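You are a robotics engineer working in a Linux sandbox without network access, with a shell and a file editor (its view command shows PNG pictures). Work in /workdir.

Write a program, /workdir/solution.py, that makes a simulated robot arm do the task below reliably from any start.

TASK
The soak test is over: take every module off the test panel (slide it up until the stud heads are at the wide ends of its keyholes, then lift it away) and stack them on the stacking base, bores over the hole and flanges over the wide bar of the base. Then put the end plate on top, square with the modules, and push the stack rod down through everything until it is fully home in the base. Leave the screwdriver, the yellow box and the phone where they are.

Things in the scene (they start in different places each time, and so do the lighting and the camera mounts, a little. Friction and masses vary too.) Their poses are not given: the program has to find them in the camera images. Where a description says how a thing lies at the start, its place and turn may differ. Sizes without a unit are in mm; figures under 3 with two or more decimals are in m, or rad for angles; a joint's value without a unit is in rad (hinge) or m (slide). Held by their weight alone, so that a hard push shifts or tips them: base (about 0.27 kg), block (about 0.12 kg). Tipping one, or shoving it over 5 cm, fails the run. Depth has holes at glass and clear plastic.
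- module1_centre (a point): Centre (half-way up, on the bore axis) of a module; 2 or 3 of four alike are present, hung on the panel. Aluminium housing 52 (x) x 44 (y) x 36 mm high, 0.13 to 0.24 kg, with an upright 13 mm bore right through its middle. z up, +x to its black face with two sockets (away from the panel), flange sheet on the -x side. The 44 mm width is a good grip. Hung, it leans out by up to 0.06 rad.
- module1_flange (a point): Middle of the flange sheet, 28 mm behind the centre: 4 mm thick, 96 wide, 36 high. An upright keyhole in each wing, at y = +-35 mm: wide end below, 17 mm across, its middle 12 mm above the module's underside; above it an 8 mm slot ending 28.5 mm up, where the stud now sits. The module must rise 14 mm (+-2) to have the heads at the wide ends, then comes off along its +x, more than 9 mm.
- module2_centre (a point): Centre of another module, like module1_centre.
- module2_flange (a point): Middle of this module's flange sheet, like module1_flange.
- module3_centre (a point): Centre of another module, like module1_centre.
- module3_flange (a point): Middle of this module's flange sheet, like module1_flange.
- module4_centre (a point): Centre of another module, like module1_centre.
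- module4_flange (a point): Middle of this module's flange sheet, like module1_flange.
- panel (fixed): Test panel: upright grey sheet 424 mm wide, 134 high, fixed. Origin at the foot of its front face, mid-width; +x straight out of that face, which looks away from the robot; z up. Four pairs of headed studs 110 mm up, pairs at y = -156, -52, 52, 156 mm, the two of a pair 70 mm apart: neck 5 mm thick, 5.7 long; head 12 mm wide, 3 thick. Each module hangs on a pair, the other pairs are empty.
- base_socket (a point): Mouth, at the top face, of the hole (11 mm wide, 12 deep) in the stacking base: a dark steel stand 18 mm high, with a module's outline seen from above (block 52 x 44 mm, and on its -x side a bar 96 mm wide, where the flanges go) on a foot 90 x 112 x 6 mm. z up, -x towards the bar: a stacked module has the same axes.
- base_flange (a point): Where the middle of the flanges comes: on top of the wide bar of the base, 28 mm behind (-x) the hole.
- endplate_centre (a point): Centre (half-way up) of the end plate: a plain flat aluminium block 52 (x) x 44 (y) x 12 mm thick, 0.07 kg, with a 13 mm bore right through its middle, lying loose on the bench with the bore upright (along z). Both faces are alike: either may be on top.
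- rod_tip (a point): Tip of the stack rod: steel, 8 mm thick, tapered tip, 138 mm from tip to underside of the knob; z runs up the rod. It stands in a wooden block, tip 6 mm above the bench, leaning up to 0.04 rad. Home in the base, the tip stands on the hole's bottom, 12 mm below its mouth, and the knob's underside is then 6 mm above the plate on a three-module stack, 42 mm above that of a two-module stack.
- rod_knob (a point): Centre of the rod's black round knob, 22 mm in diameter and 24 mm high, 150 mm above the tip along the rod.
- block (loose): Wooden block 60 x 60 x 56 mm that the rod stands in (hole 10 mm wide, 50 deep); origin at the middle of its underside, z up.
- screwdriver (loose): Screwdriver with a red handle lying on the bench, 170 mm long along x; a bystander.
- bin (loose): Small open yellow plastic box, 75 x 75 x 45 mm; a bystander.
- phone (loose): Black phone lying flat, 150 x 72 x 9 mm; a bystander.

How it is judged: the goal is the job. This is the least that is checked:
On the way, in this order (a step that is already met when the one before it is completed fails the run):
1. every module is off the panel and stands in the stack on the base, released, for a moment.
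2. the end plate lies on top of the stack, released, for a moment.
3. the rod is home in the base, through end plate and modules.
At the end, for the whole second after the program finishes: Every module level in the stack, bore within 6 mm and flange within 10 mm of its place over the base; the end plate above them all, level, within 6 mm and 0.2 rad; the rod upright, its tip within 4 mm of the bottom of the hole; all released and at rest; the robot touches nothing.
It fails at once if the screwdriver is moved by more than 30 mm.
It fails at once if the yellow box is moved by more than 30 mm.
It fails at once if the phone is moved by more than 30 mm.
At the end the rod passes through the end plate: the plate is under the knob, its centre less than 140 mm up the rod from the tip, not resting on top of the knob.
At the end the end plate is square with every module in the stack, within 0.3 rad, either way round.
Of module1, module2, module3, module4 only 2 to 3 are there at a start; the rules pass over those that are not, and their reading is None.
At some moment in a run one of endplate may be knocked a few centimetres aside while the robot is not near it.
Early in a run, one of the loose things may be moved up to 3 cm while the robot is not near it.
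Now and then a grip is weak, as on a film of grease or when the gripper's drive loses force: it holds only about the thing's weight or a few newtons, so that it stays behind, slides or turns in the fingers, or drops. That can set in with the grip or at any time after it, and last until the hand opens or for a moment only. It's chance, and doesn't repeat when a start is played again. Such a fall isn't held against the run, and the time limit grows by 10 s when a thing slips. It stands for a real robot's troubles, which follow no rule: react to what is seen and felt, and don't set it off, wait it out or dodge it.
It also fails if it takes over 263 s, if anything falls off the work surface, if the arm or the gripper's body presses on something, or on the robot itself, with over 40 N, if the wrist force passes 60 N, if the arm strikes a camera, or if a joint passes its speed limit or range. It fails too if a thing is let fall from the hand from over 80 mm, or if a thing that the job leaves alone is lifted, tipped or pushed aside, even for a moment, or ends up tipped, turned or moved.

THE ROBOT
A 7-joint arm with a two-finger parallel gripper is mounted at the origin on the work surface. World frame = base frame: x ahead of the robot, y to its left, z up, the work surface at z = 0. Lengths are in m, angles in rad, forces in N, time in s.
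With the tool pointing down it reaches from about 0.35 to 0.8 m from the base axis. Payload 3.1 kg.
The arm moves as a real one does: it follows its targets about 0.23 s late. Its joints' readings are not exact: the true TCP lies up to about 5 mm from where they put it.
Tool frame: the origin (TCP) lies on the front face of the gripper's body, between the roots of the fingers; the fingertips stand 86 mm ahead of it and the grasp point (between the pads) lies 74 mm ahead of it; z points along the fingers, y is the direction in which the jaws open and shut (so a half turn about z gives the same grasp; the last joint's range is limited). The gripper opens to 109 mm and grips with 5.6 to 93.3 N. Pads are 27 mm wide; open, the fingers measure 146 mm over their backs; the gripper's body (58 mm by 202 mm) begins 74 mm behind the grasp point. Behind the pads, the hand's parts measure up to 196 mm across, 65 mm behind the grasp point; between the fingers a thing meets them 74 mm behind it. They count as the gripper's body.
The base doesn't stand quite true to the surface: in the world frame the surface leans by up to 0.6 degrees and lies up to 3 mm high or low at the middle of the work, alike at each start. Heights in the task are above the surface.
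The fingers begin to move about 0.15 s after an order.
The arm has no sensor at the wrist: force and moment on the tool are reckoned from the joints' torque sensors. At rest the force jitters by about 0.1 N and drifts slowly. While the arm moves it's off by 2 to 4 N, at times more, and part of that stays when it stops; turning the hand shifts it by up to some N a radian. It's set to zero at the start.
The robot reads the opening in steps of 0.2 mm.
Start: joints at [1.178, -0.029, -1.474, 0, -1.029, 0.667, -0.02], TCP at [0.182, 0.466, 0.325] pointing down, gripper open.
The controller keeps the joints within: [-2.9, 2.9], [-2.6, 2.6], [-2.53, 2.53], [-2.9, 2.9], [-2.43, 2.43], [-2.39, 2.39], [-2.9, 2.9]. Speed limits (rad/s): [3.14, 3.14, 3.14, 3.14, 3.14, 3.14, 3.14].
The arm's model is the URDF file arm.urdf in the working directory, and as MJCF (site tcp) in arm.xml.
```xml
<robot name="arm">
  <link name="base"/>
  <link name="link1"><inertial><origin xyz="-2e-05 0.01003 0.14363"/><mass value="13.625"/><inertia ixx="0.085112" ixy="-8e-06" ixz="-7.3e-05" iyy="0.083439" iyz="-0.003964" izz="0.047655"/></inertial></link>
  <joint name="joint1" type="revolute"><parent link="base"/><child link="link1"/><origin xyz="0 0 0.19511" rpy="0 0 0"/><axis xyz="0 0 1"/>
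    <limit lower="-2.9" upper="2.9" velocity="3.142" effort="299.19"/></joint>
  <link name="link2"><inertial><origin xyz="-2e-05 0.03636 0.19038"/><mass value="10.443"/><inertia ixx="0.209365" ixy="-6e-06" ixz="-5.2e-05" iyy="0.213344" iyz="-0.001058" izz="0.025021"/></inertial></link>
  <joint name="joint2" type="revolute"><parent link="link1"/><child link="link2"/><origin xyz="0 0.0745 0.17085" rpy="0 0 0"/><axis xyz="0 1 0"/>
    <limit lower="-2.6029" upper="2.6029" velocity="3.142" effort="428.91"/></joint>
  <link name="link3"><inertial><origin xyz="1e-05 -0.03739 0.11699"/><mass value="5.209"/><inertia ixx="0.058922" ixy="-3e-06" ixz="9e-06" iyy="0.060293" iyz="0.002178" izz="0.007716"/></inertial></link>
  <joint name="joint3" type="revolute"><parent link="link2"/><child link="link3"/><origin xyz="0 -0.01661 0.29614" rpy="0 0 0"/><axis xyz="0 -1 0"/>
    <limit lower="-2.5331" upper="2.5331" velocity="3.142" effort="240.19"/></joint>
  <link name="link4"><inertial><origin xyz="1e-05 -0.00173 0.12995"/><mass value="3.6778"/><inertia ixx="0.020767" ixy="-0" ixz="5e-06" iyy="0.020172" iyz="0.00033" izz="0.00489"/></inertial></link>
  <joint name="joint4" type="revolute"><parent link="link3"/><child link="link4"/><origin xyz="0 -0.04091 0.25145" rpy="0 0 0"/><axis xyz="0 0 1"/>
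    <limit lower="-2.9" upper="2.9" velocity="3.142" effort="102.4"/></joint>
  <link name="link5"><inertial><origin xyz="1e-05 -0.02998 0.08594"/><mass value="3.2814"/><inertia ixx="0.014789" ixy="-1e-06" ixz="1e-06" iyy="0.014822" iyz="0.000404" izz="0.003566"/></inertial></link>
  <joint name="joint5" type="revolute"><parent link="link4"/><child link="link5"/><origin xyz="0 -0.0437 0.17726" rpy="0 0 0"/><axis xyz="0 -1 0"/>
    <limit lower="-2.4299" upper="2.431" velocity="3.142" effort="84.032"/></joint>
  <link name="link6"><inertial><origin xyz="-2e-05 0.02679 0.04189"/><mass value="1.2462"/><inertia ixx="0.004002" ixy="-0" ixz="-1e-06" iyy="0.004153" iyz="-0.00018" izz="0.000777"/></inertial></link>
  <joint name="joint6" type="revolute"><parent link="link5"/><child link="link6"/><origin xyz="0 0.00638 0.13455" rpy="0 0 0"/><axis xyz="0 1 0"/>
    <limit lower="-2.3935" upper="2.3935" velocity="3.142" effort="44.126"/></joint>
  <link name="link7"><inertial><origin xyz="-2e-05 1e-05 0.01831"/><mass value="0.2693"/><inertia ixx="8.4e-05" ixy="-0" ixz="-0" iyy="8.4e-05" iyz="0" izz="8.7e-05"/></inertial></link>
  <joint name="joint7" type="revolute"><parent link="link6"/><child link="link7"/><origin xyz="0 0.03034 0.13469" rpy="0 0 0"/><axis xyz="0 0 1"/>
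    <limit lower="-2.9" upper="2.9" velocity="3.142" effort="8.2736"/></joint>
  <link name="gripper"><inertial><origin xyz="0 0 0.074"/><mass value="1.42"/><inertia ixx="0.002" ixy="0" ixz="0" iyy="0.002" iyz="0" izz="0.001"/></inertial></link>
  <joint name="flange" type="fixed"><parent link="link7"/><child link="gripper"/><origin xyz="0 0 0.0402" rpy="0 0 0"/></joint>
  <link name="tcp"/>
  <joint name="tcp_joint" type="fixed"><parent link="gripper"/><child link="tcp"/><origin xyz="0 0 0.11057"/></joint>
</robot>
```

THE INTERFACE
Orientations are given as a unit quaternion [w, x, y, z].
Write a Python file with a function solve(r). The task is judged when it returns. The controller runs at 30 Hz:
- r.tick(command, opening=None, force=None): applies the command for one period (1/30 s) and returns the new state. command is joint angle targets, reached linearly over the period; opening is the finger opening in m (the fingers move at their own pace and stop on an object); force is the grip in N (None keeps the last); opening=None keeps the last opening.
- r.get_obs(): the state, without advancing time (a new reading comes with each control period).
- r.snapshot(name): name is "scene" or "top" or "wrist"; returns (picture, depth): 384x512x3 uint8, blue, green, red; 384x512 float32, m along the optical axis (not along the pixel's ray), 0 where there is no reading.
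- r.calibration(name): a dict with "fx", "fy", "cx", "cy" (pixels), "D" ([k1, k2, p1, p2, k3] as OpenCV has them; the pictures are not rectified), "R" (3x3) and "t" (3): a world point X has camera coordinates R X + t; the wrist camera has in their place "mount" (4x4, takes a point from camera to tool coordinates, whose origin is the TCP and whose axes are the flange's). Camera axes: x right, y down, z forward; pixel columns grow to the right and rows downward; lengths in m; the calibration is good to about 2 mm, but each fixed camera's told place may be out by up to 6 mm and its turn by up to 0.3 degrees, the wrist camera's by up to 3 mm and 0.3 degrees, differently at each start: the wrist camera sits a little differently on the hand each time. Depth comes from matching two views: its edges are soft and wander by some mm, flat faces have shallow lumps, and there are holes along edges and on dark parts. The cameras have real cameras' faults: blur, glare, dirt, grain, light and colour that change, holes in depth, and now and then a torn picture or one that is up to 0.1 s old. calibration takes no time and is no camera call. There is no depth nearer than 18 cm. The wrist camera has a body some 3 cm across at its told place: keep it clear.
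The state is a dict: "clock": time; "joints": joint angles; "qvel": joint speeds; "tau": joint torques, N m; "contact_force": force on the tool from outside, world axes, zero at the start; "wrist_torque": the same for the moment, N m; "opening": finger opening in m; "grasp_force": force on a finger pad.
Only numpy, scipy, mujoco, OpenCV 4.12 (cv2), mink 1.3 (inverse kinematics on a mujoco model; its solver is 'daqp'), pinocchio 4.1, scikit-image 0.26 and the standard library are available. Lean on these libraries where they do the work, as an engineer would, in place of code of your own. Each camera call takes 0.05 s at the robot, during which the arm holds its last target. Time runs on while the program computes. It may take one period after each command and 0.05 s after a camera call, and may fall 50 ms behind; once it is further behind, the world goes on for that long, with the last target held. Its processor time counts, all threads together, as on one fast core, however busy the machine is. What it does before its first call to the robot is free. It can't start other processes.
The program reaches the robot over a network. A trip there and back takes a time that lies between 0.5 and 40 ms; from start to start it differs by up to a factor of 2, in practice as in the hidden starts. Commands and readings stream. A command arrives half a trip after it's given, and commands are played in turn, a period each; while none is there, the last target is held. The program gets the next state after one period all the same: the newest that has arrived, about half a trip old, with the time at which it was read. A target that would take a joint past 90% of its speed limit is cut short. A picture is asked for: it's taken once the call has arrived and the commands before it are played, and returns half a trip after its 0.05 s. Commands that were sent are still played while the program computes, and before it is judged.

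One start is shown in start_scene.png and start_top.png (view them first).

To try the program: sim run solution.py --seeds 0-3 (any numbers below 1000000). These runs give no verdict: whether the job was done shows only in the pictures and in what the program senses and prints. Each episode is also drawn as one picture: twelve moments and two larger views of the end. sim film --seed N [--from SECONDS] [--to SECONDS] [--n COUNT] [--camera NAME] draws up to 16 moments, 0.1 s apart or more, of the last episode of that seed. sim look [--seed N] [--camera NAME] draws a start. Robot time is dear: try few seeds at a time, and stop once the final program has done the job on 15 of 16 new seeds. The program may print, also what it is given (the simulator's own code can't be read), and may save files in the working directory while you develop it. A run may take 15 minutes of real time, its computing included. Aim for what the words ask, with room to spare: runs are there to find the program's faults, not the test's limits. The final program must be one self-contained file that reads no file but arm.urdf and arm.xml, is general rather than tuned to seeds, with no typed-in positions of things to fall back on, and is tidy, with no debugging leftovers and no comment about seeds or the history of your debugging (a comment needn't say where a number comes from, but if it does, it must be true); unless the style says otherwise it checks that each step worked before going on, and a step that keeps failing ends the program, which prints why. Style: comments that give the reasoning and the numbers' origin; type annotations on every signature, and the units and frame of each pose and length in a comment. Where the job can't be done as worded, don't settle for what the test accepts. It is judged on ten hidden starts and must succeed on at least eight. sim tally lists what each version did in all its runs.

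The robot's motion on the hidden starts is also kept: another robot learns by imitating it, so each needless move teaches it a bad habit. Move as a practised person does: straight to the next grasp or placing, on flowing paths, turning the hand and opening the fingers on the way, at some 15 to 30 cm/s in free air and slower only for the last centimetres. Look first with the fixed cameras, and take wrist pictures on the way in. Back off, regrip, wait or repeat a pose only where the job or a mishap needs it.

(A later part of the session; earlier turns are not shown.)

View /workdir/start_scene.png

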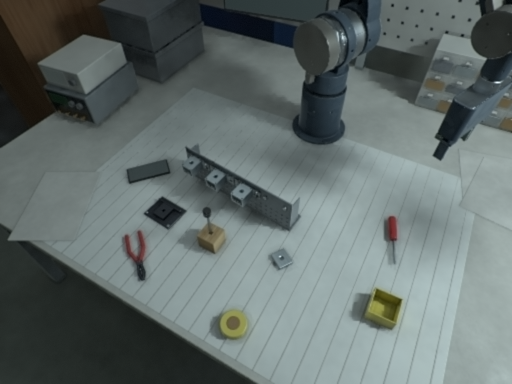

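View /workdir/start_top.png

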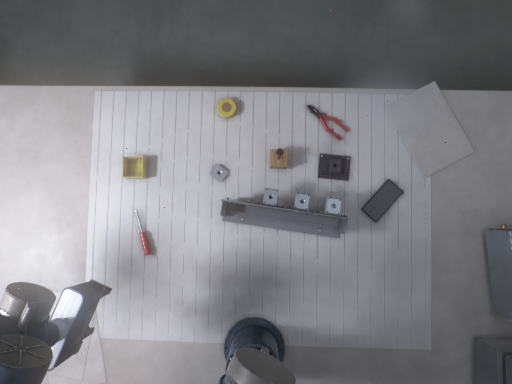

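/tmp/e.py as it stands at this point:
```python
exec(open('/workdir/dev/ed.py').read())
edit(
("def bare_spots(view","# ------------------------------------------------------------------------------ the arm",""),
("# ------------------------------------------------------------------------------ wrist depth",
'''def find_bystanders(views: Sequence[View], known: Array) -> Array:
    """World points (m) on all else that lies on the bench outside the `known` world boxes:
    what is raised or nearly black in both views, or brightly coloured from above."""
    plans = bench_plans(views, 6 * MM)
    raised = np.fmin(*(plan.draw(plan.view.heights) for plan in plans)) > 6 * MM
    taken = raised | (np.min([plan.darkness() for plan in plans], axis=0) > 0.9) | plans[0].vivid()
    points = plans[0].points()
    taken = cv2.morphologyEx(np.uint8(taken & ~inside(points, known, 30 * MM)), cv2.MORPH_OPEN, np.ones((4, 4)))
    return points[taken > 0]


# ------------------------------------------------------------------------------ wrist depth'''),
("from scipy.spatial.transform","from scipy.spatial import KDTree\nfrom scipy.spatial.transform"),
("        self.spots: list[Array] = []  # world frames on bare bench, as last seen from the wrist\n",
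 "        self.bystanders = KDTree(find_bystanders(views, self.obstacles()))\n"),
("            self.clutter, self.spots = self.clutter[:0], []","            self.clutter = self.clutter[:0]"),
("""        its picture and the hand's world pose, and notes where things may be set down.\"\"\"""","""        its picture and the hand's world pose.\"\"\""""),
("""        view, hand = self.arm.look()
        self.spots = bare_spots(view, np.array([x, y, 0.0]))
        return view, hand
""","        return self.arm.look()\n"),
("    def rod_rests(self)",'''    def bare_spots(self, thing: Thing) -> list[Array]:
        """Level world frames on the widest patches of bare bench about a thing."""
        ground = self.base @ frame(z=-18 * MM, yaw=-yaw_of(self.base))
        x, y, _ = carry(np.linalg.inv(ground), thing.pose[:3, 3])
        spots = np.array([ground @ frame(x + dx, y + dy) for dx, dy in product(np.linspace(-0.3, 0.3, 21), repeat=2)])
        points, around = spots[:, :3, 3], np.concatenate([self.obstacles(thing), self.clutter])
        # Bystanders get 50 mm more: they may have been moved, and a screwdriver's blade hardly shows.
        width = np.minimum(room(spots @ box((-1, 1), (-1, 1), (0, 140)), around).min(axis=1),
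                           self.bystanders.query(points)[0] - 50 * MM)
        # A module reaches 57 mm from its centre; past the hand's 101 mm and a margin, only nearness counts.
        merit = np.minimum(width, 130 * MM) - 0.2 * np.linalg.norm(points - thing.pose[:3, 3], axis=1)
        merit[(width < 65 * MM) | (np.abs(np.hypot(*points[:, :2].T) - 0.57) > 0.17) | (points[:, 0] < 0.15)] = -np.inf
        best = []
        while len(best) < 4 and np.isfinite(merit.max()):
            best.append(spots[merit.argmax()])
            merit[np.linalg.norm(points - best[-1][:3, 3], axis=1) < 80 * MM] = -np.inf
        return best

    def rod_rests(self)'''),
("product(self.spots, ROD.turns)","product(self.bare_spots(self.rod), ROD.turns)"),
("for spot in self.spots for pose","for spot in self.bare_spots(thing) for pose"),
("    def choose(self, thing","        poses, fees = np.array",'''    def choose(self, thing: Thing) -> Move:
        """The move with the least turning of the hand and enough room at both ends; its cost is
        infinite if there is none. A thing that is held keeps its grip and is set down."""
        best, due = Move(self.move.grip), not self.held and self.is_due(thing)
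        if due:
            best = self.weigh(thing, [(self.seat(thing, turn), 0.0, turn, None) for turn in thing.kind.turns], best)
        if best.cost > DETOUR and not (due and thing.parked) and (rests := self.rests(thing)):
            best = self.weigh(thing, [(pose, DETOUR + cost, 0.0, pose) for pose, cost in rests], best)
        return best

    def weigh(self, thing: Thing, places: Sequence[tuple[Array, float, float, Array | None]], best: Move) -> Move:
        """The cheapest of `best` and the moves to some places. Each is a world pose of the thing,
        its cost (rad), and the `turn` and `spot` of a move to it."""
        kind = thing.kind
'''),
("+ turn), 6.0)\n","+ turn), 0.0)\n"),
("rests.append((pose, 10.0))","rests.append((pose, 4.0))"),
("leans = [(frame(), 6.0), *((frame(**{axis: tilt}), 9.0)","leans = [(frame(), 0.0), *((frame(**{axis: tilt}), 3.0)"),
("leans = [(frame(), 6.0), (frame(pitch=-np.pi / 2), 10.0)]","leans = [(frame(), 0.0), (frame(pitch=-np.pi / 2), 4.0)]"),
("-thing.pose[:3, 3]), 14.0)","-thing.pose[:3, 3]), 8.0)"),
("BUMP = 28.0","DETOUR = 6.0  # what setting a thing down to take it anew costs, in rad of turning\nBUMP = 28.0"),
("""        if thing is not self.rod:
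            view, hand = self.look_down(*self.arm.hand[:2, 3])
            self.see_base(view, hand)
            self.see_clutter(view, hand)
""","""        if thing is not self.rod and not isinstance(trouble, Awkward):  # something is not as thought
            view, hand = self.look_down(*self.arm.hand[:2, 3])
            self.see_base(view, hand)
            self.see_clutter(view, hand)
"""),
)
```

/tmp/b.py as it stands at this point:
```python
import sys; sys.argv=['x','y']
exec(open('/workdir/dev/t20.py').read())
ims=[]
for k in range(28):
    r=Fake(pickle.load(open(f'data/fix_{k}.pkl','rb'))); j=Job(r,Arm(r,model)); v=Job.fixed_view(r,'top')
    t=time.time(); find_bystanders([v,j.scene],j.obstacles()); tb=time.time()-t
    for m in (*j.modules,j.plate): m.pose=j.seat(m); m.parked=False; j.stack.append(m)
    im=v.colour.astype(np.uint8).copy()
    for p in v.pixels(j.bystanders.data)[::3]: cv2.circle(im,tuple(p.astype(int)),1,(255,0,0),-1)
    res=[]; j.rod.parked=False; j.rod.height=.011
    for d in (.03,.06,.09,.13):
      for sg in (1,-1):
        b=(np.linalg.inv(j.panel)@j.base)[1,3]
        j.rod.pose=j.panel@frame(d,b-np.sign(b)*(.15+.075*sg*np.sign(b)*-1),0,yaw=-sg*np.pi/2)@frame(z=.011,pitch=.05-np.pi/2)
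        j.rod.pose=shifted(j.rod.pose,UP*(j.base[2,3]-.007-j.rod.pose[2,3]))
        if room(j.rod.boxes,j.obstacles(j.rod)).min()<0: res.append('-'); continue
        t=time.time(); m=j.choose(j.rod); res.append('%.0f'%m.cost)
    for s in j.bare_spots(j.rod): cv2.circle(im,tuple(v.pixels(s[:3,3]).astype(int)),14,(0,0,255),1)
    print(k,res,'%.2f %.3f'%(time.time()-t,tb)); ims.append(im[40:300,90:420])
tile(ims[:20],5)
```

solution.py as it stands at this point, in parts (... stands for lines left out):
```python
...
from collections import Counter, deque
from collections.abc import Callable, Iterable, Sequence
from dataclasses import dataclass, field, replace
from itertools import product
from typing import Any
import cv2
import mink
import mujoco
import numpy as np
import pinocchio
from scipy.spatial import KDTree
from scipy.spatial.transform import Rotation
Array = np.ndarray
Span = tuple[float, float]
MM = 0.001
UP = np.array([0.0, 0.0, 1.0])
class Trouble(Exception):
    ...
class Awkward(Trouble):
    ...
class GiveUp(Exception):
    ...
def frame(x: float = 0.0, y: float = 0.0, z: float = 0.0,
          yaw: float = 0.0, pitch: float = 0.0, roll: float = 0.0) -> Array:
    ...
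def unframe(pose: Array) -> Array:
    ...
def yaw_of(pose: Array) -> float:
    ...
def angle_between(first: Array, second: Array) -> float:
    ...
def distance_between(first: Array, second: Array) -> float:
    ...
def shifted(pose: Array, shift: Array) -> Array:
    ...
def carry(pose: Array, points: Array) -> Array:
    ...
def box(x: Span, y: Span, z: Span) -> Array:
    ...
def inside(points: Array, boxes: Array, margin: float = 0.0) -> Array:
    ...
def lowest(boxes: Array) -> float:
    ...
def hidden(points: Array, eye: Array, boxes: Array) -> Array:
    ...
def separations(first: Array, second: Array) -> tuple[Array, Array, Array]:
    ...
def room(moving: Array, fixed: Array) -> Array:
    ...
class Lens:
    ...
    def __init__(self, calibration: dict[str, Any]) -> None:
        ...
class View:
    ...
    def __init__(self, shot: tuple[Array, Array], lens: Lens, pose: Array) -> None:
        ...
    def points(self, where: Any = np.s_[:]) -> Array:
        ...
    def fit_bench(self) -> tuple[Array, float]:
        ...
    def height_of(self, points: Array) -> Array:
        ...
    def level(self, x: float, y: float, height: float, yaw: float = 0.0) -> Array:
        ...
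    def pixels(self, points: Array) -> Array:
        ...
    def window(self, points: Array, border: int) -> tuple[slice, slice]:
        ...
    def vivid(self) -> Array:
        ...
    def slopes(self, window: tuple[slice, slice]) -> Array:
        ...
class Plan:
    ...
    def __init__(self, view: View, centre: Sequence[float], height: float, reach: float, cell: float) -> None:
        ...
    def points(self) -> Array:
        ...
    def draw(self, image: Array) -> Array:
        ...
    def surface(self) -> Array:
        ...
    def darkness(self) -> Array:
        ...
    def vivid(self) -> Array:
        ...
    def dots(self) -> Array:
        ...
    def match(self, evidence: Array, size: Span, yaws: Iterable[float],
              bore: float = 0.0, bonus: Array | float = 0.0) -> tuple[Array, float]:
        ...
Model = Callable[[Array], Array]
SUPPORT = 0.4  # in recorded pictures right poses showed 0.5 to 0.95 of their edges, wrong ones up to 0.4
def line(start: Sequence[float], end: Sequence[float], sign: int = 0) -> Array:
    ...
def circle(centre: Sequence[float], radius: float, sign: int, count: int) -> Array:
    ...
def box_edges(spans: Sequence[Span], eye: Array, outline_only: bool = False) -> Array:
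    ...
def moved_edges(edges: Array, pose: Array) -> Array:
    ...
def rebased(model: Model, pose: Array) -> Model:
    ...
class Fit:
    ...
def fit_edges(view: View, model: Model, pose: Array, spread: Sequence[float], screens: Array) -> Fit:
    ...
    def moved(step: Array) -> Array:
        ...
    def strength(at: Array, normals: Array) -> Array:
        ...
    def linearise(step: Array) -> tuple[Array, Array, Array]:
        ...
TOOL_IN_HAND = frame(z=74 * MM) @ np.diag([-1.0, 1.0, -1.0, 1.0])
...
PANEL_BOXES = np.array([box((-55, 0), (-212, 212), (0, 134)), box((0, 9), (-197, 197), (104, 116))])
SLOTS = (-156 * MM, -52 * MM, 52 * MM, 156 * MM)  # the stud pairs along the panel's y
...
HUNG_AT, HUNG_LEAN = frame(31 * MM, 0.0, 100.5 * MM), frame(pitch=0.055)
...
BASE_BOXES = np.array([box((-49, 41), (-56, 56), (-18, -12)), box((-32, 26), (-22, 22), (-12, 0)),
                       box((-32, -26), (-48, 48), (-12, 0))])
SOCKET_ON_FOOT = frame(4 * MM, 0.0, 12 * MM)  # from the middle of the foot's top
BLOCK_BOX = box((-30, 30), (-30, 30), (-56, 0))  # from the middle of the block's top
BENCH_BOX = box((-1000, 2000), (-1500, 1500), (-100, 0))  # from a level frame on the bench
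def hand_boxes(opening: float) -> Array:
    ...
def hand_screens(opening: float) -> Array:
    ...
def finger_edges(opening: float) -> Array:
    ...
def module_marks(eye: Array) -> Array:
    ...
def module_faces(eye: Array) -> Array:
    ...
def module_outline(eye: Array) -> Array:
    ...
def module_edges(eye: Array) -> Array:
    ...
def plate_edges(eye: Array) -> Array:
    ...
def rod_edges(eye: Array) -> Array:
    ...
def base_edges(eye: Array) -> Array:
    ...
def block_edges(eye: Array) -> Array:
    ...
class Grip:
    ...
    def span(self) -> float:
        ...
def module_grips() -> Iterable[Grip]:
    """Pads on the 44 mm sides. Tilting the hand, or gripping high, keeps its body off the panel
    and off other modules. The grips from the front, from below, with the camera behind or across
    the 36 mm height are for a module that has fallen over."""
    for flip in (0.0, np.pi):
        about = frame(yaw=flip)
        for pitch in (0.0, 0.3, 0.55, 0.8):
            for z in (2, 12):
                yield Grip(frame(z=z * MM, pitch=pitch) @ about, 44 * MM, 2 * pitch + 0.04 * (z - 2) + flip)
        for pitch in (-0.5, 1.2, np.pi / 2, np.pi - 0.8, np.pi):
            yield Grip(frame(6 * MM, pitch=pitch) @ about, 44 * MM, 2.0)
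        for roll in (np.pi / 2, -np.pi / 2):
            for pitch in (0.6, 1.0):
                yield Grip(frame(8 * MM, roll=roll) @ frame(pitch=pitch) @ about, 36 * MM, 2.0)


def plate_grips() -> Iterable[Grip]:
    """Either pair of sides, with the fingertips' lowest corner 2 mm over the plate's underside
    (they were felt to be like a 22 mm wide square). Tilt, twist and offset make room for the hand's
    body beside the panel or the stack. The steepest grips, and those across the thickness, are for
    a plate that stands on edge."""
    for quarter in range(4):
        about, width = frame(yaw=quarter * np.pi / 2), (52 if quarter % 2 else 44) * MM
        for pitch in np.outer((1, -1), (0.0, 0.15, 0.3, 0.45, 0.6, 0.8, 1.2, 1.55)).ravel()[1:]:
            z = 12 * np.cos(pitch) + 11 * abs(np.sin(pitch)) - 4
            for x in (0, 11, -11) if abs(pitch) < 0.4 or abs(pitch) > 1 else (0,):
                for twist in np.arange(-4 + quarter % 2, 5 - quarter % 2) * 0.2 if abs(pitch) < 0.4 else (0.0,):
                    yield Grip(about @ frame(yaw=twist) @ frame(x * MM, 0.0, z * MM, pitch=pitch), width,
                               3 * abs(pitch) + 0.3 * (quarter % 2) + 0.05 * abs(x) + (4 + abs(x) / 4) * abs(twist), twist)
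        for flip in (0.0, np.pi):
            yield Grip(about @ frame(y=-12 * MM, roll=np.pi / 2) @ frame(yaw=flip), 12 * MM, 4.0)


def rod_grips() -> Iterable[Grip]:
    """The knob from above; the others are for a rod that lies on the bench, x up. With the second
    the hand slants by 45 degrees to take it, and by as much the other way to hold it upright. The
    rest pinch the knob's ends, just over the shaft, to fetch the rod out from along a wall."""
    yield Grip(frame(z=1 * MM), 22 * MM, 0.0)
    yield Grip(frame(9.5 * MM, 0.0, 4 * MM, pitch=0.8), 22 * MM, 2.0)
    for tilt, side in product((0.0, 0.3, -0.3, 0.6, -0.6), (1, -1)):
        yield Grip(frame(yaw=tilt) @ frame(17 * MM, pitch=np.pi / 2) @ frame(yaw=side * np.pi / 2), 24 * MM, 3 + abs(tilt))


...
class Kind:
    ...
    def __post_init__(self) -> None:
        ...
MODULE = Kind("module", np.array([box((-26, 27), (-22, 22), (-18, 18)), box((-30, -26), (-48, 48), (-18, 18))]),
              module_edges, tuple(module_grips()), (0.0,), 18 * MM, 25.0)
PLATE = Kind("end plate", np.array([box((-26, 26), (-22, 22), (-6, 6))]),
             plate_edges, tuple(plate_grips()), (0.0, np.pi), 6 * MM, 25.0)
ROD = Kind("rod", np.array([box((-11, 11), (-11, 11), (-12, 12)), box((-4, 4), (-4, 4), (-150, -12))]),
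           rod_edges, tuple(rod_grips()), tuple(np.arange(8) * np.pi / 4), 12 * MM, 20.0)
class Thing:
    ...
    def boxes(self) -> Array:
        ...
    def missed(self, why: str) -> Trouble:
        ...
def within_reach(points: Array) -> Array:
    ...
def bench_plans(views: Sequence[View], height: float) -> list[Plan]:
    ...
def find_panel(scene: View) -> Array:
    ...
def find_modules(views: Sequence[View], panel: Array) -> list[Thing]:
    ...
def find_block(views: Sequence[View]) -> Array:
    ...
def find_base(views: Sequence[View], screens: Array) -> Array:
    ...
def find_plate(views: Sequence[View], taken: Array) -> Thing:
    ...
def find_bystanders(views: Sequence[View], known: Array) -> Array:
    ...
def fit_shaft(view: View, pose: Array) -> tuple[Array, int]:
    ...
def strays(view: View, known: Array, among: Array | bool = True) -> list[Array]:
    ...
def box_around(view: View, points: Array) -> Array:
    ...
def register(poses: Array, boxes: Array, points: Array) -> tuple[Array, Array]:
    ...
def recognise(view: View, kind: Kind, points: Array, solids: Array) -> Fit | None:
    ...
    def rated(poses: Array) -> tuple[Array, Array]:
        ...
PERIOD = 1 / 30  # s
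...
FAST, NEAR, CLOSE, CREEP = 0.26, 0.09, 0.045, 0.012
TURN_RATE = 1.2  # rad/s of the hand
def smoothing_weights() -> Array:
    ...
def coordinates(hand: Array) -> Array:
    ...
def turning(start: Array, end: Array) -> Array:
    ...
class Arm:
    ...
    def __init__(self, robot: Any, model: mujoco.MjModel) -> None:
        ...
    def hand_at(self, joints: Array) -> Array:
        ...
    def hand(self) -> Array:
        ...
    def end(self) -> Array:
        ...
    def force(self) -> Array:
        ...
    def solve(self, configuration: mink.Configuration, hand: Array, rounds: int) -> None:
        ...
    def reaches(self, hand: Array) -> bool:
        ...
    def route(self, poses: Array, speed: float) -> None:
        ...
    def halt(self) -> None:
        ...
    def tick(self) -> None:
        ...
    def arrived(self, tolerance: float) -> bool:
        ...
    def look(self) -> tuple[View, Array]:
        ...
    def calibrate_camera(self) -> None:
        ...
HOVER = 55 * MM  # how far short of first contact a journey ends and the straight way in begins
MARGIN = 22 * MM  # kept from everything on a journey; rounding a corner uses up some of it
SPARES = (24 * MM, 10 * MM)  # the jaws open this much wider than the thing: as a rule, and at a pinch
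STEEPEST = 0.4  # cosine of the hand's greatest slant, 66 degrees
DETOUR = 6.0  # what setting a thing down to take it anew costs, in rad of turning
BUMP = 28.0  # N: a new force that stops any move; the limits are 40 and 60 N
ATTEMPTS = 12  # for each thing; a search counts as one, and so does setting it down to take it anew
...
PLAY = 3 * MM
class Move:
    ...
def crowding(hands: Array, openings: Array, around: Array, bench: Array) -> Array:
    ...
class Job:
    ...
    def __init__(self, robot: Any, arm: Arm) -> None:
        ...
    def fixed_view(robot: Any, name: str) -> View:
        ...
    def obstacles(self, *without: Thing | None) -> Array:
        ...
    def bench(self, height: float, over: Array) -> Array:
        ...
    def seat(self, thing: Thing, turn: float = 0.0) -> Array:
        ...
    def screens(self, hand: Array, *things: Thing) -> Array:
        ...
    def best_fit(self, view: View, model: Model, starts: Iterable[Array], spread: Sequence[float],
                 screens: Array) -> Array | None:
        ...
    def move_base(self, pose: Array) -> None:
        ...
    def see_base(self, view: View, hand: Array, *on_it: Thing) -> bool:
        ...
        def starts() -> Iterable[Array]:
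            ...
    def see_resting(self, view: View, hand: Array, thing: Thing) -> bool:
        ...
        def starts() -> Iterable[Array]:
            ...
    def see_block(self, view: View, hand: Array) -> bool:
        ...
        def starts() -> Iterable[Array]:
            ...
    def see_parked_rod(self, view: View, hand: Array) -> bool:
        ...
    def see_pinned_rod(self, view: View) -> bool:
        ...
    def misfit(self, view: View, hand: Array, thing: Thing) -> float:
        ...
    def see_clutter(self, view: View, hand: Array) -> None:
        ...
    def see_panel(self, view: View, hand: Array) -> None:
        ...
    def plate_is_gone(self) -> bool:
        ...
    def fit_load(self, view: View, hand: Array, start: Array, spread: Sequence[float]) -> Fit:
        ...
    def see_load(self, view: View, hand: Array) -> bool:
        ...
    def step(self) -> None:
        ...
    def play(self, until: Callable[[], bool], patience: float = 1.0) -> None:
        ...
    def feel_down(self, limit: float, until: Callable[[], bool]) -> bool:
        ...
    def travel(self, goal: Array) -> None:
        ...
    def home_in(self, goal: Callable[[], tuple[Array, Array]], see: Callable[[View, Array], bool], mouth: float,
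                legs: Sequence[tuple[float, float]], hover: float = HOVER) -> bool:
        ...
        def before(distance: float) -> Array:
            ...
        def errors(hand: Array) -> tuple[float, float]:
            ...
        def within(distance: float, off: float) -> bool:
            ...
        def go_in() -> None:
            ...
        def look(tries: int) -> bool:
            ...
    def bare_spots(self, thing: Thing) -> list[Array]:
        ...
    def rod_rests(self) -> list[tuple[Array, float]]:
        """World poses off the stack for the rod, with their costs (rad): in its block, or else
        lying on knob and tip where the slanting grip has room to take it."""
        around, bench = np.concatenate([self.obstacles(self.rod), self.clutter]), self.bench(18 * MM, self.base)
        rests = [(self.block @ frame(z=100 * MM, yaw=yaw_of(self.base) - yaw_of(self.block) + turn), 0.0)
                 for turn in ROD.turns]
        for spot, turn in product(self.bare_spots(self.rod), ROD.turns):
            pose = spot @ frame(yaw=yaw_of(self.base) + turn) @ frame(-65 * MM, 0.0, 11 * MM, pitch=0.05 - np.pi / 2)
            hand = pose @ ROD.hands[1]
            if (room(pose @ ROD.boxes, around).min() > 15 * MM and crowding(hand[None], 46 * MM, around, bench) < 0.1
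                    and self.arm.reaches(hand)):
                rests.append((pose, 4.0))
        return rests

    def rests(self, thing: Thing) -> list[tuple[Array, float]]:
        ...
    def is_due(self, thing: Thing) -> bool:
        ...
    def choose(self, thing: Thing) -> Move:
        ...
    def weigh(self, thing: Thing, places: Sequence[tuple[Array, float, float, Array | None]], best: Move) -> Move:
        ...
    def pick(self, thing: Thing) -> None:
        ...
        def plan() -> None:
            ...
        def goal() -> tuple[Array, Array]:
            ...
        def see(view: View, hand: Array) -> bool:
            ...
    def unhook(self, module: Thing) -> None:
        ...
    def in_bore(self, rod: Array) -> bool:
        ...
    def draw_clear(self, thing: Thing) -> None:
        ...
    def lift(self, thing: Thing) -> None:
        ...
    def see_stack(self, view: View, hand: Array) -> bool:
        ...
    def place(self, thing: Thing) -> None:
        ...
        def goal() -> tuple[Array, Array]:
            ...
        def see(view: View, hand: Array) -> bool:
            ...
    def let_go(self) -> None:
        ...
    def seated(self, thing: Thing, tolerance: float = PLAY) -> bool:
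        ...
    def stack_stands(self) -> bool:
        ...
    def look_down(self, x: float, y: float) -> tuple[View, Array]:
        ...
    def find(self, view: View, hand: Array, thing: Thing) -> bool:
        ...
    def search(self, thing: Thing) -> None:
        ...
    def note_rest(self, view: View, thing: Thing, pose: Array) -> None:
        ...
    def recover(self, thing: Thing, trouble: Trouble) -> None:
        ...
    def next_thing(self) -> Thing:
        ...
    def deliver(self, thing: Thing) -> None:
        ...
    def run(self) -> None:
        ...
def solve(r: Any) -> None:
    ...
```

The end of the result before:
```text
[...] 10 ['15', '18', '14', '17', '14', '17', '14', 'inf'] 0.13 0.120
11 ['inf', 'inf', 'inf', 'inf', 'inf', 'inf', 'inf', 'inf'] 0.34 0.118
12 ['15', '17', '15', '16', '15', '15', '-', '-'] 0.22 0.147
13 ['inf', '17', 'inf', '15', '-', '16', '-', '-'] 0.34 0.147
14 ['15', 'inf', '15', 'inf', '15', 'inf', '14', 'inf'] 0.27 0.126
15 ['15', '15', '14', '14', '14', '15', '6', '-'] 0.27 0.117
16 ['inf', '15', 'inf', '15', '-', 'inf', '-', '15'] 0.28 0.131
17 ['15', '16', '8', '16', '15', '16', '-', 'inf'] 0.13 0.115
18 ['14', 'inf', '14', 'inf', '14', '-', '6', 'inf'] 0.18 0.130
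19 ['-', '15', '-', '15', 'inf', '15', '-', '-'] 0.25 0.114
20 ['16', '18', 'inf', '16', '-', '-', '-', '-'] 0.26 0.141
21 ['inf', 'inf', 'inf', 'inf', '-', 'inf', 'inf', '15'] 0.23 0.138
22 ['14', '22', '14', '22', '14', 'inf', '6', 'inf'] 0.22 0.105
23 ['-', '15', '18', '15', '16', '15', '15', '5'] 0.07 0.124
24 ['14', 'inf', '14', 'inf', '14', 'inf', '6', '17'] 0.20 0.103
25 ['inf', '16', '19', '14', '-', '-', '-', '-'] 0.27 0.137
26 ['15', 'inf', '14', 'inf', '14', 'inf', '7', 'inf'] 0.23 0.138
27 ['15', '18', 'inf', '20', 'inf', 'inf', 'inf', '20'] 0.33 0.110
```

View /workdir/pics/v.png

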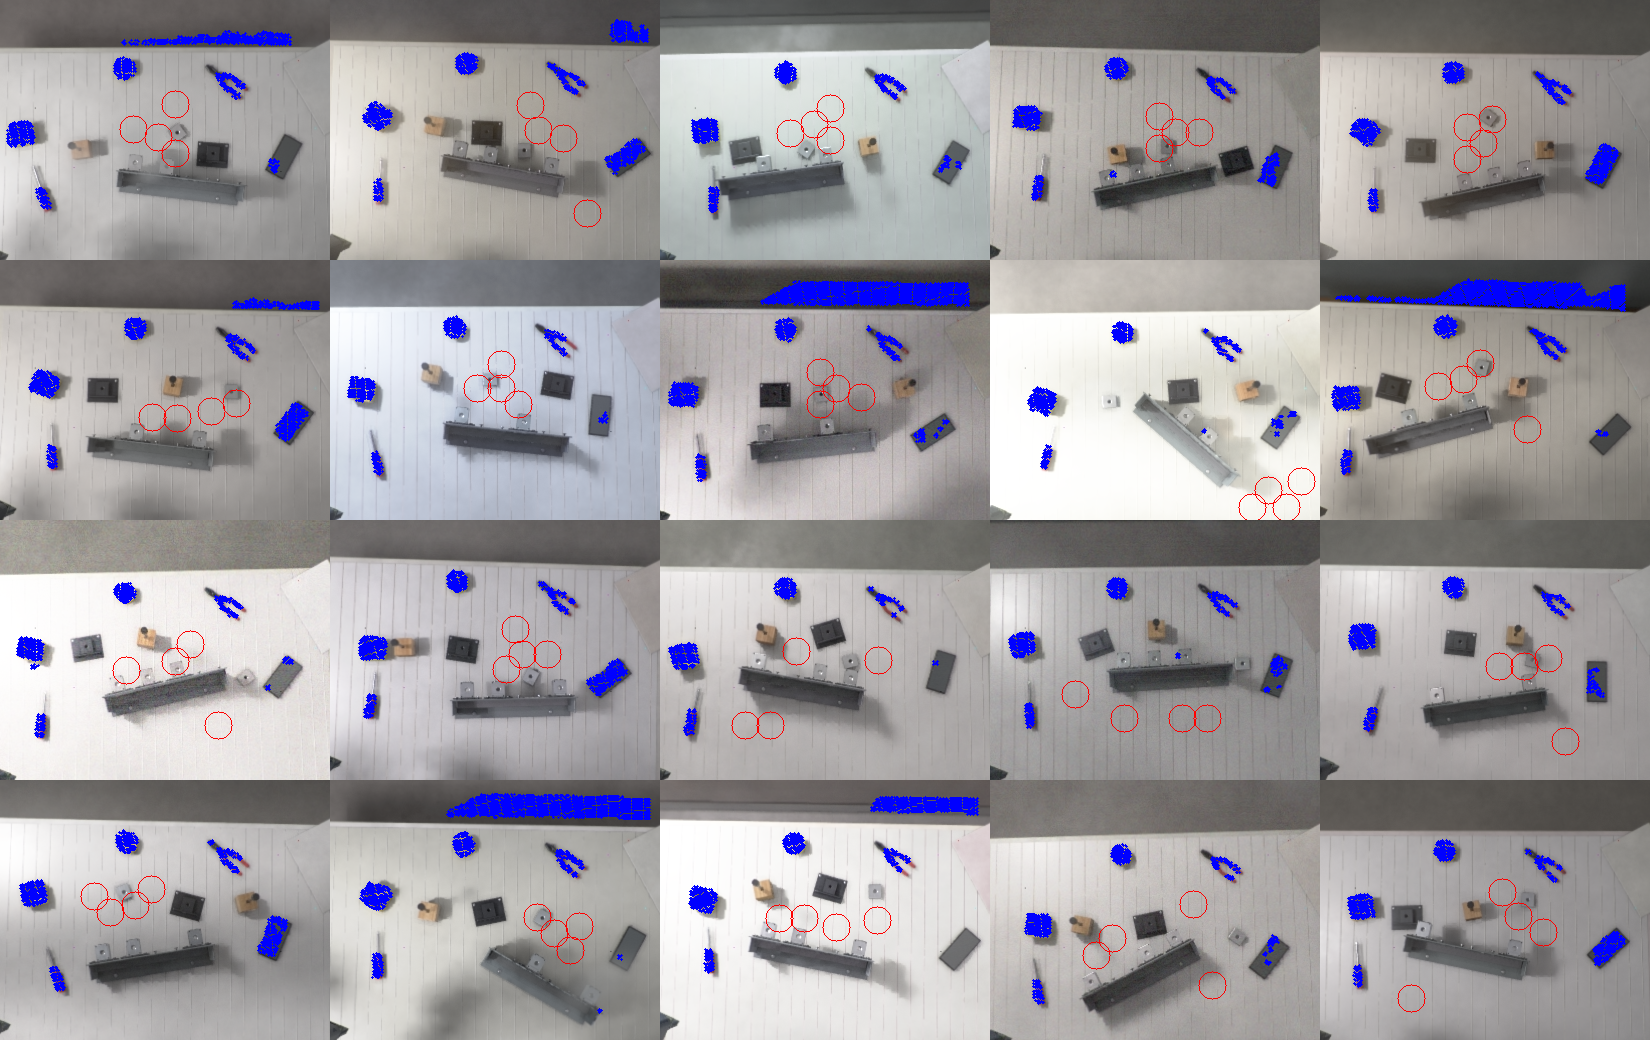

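```bash
cd /workdir && cat > /tmp/e.py <<'EOF'
exec(open('/workdir/dev/ed.py').read())
edit(
("axis=0) > 0.9) | plans[0].vivid()","axis=0) > 0) | plans[0].vivid()"),
("raised or nearly black in both views","raised or dark in both views"),
("""With the second
    the hand slants by 45 degrees to take it, and by as much the other way to hold it upright. The
    rest pinch""","""With the next two
    the hand slants by 45 degrees to take it, and by as much the other way to hold it upright. The
    rest pinch"""),
("    yield Grip(frame(9.5 * MM, 0.0, 4 * MM, pitch=0.8), 22 * MM, 2.0)\n",
"    for flip in (0.0, np.pi):\n        yield Grip(frame(9.5 * MM, 0.0, 4 * MM, pitch=0.8) @ frame(yaw=flip), 22 * MM, 2 + flip)\n"),
("where the slanting grip has room","where a slanting grip has room"),
("            hand = pose @ ROD.hands[1]\n","                rests.append((pose, 4.0))",
"""            hands = pose @ ROD.hands[1:3]
            hands = hands[crowding(hands, 46 * MM, around, bench) < 0.5]
            if room(pose @ ROD.boxes, around).min() > 15 * MM and any(map(self.arm.reaches, hands)):
"""),
("len(best) < 4 and","len(best) < 6 and"),
("axis=1) < 80 * MM] = -np.inf","axis=1) < 70 * MM] = -np.inf"),
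)
EOF
python3 /tmp/e.py; sed -i "s/print(k,res,/print(k,len(j.rod_rests())-8,res,/" /tmp/b.py; python3 /tmp/b.py
```

View /workdir/pics/v.png

```text
0 8 ['15', 'inf', '14', 'inf', '14', 'inf', '7', 'inf'] 1.09 0.122
1 8 ['inf', '15', 'inf', '15', 'inf', '15', 'inf', '10'] 1.13 0.138
2 10 ['inf', '14', 'inf', '14', 'inf', '14', 'inf', '4'] 0.56 0.113
3 6 ['14', '15', '14', '14', '14', '14', '6', '14'] 0.99 0.139
4 7 ['15', '15', '14', '14', '14', '14', '15', '5'] 0.52 0.127
5 10 ['15', '15', '14', '14', '14', '14', '15', '8'] 0.94 0.104
6 4 ['15', '15', '14', '14', '14', '14', '7', '15'] 0.92 0.126
7 12 ['15', '15', '14', '14', '14', '14', 'inf', '9'] 1.15 0.124
8 13 ['inf', '15', 'inf', '15', 'inf', '15', '-', '10'] 1.56 0.102
9 9 ['15', '15', '14', '14', '15', '14', 'inf', '5'] 0.57 0.124
10 4 ['15', '14', '14', '14', '14', '14', '14', '14'] 0.62 0.132
11 7 ['15', '15', '14', '14', '14', '14', '15', '10'] 1.06 0.140
12 9 ['15', '15', '15', '15', '15', '15', '-', '-'] 0.71 0.114
13 13 ['inf', '15', 'inf', '14', '-', '15', '-', '-'] 1.01 0.141
14 10 ['15', '15', '14', '14', '14', '14', '14', '9'] 0.93 0.132
15 8 ['15', '15', '14', '14', '14', '15', '6', '-'] 0.92 0.141
16 8 ['inf', '15', 'inf', '15', '-', '15', '-', '10'] 0.97 0.113
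17 6 ['15', '15', '8', '14', '10', '14', '-', '14'] 0.64 0.134
18 5 ['14', 'inf', '14', 'inf', '14', '-', '6', 'inf'] 0.72 0.124
19 11 ['-', '15', '-', '15', 'inf', '15', '-', '-'] 1.01 0.128
20 11 ['16', '15', 'inf', '15', '-', '-', '-', '-'] 1.14 0.143
21 10 ['inf', '15', 'inf', '15', '-', '15', 'inf', '10'] 1.43 0.123
22 8 ['14', '19', '14', '18', '14', 'inf', '6', 'inf'] 0.89 0.131
23 5 ['-', '15', '18', '15', '16', '15', '15', '5'] 0.55 0.108
24 8 ['14', '14', '14', '14', '14', '14', '6', '14'] 0.84 0.126
25 10 ['inf', '15', '19', '14', '-', '-', '-', '-'] 1.43 0.152
26 8 ['15', '15', '14', '14', '14', '15', '7', 'inf'] 1.12 0.111
27 8 ['14', '14', '16', '14', '15', '14', 'inf', '14'] 0.95 0.108
```

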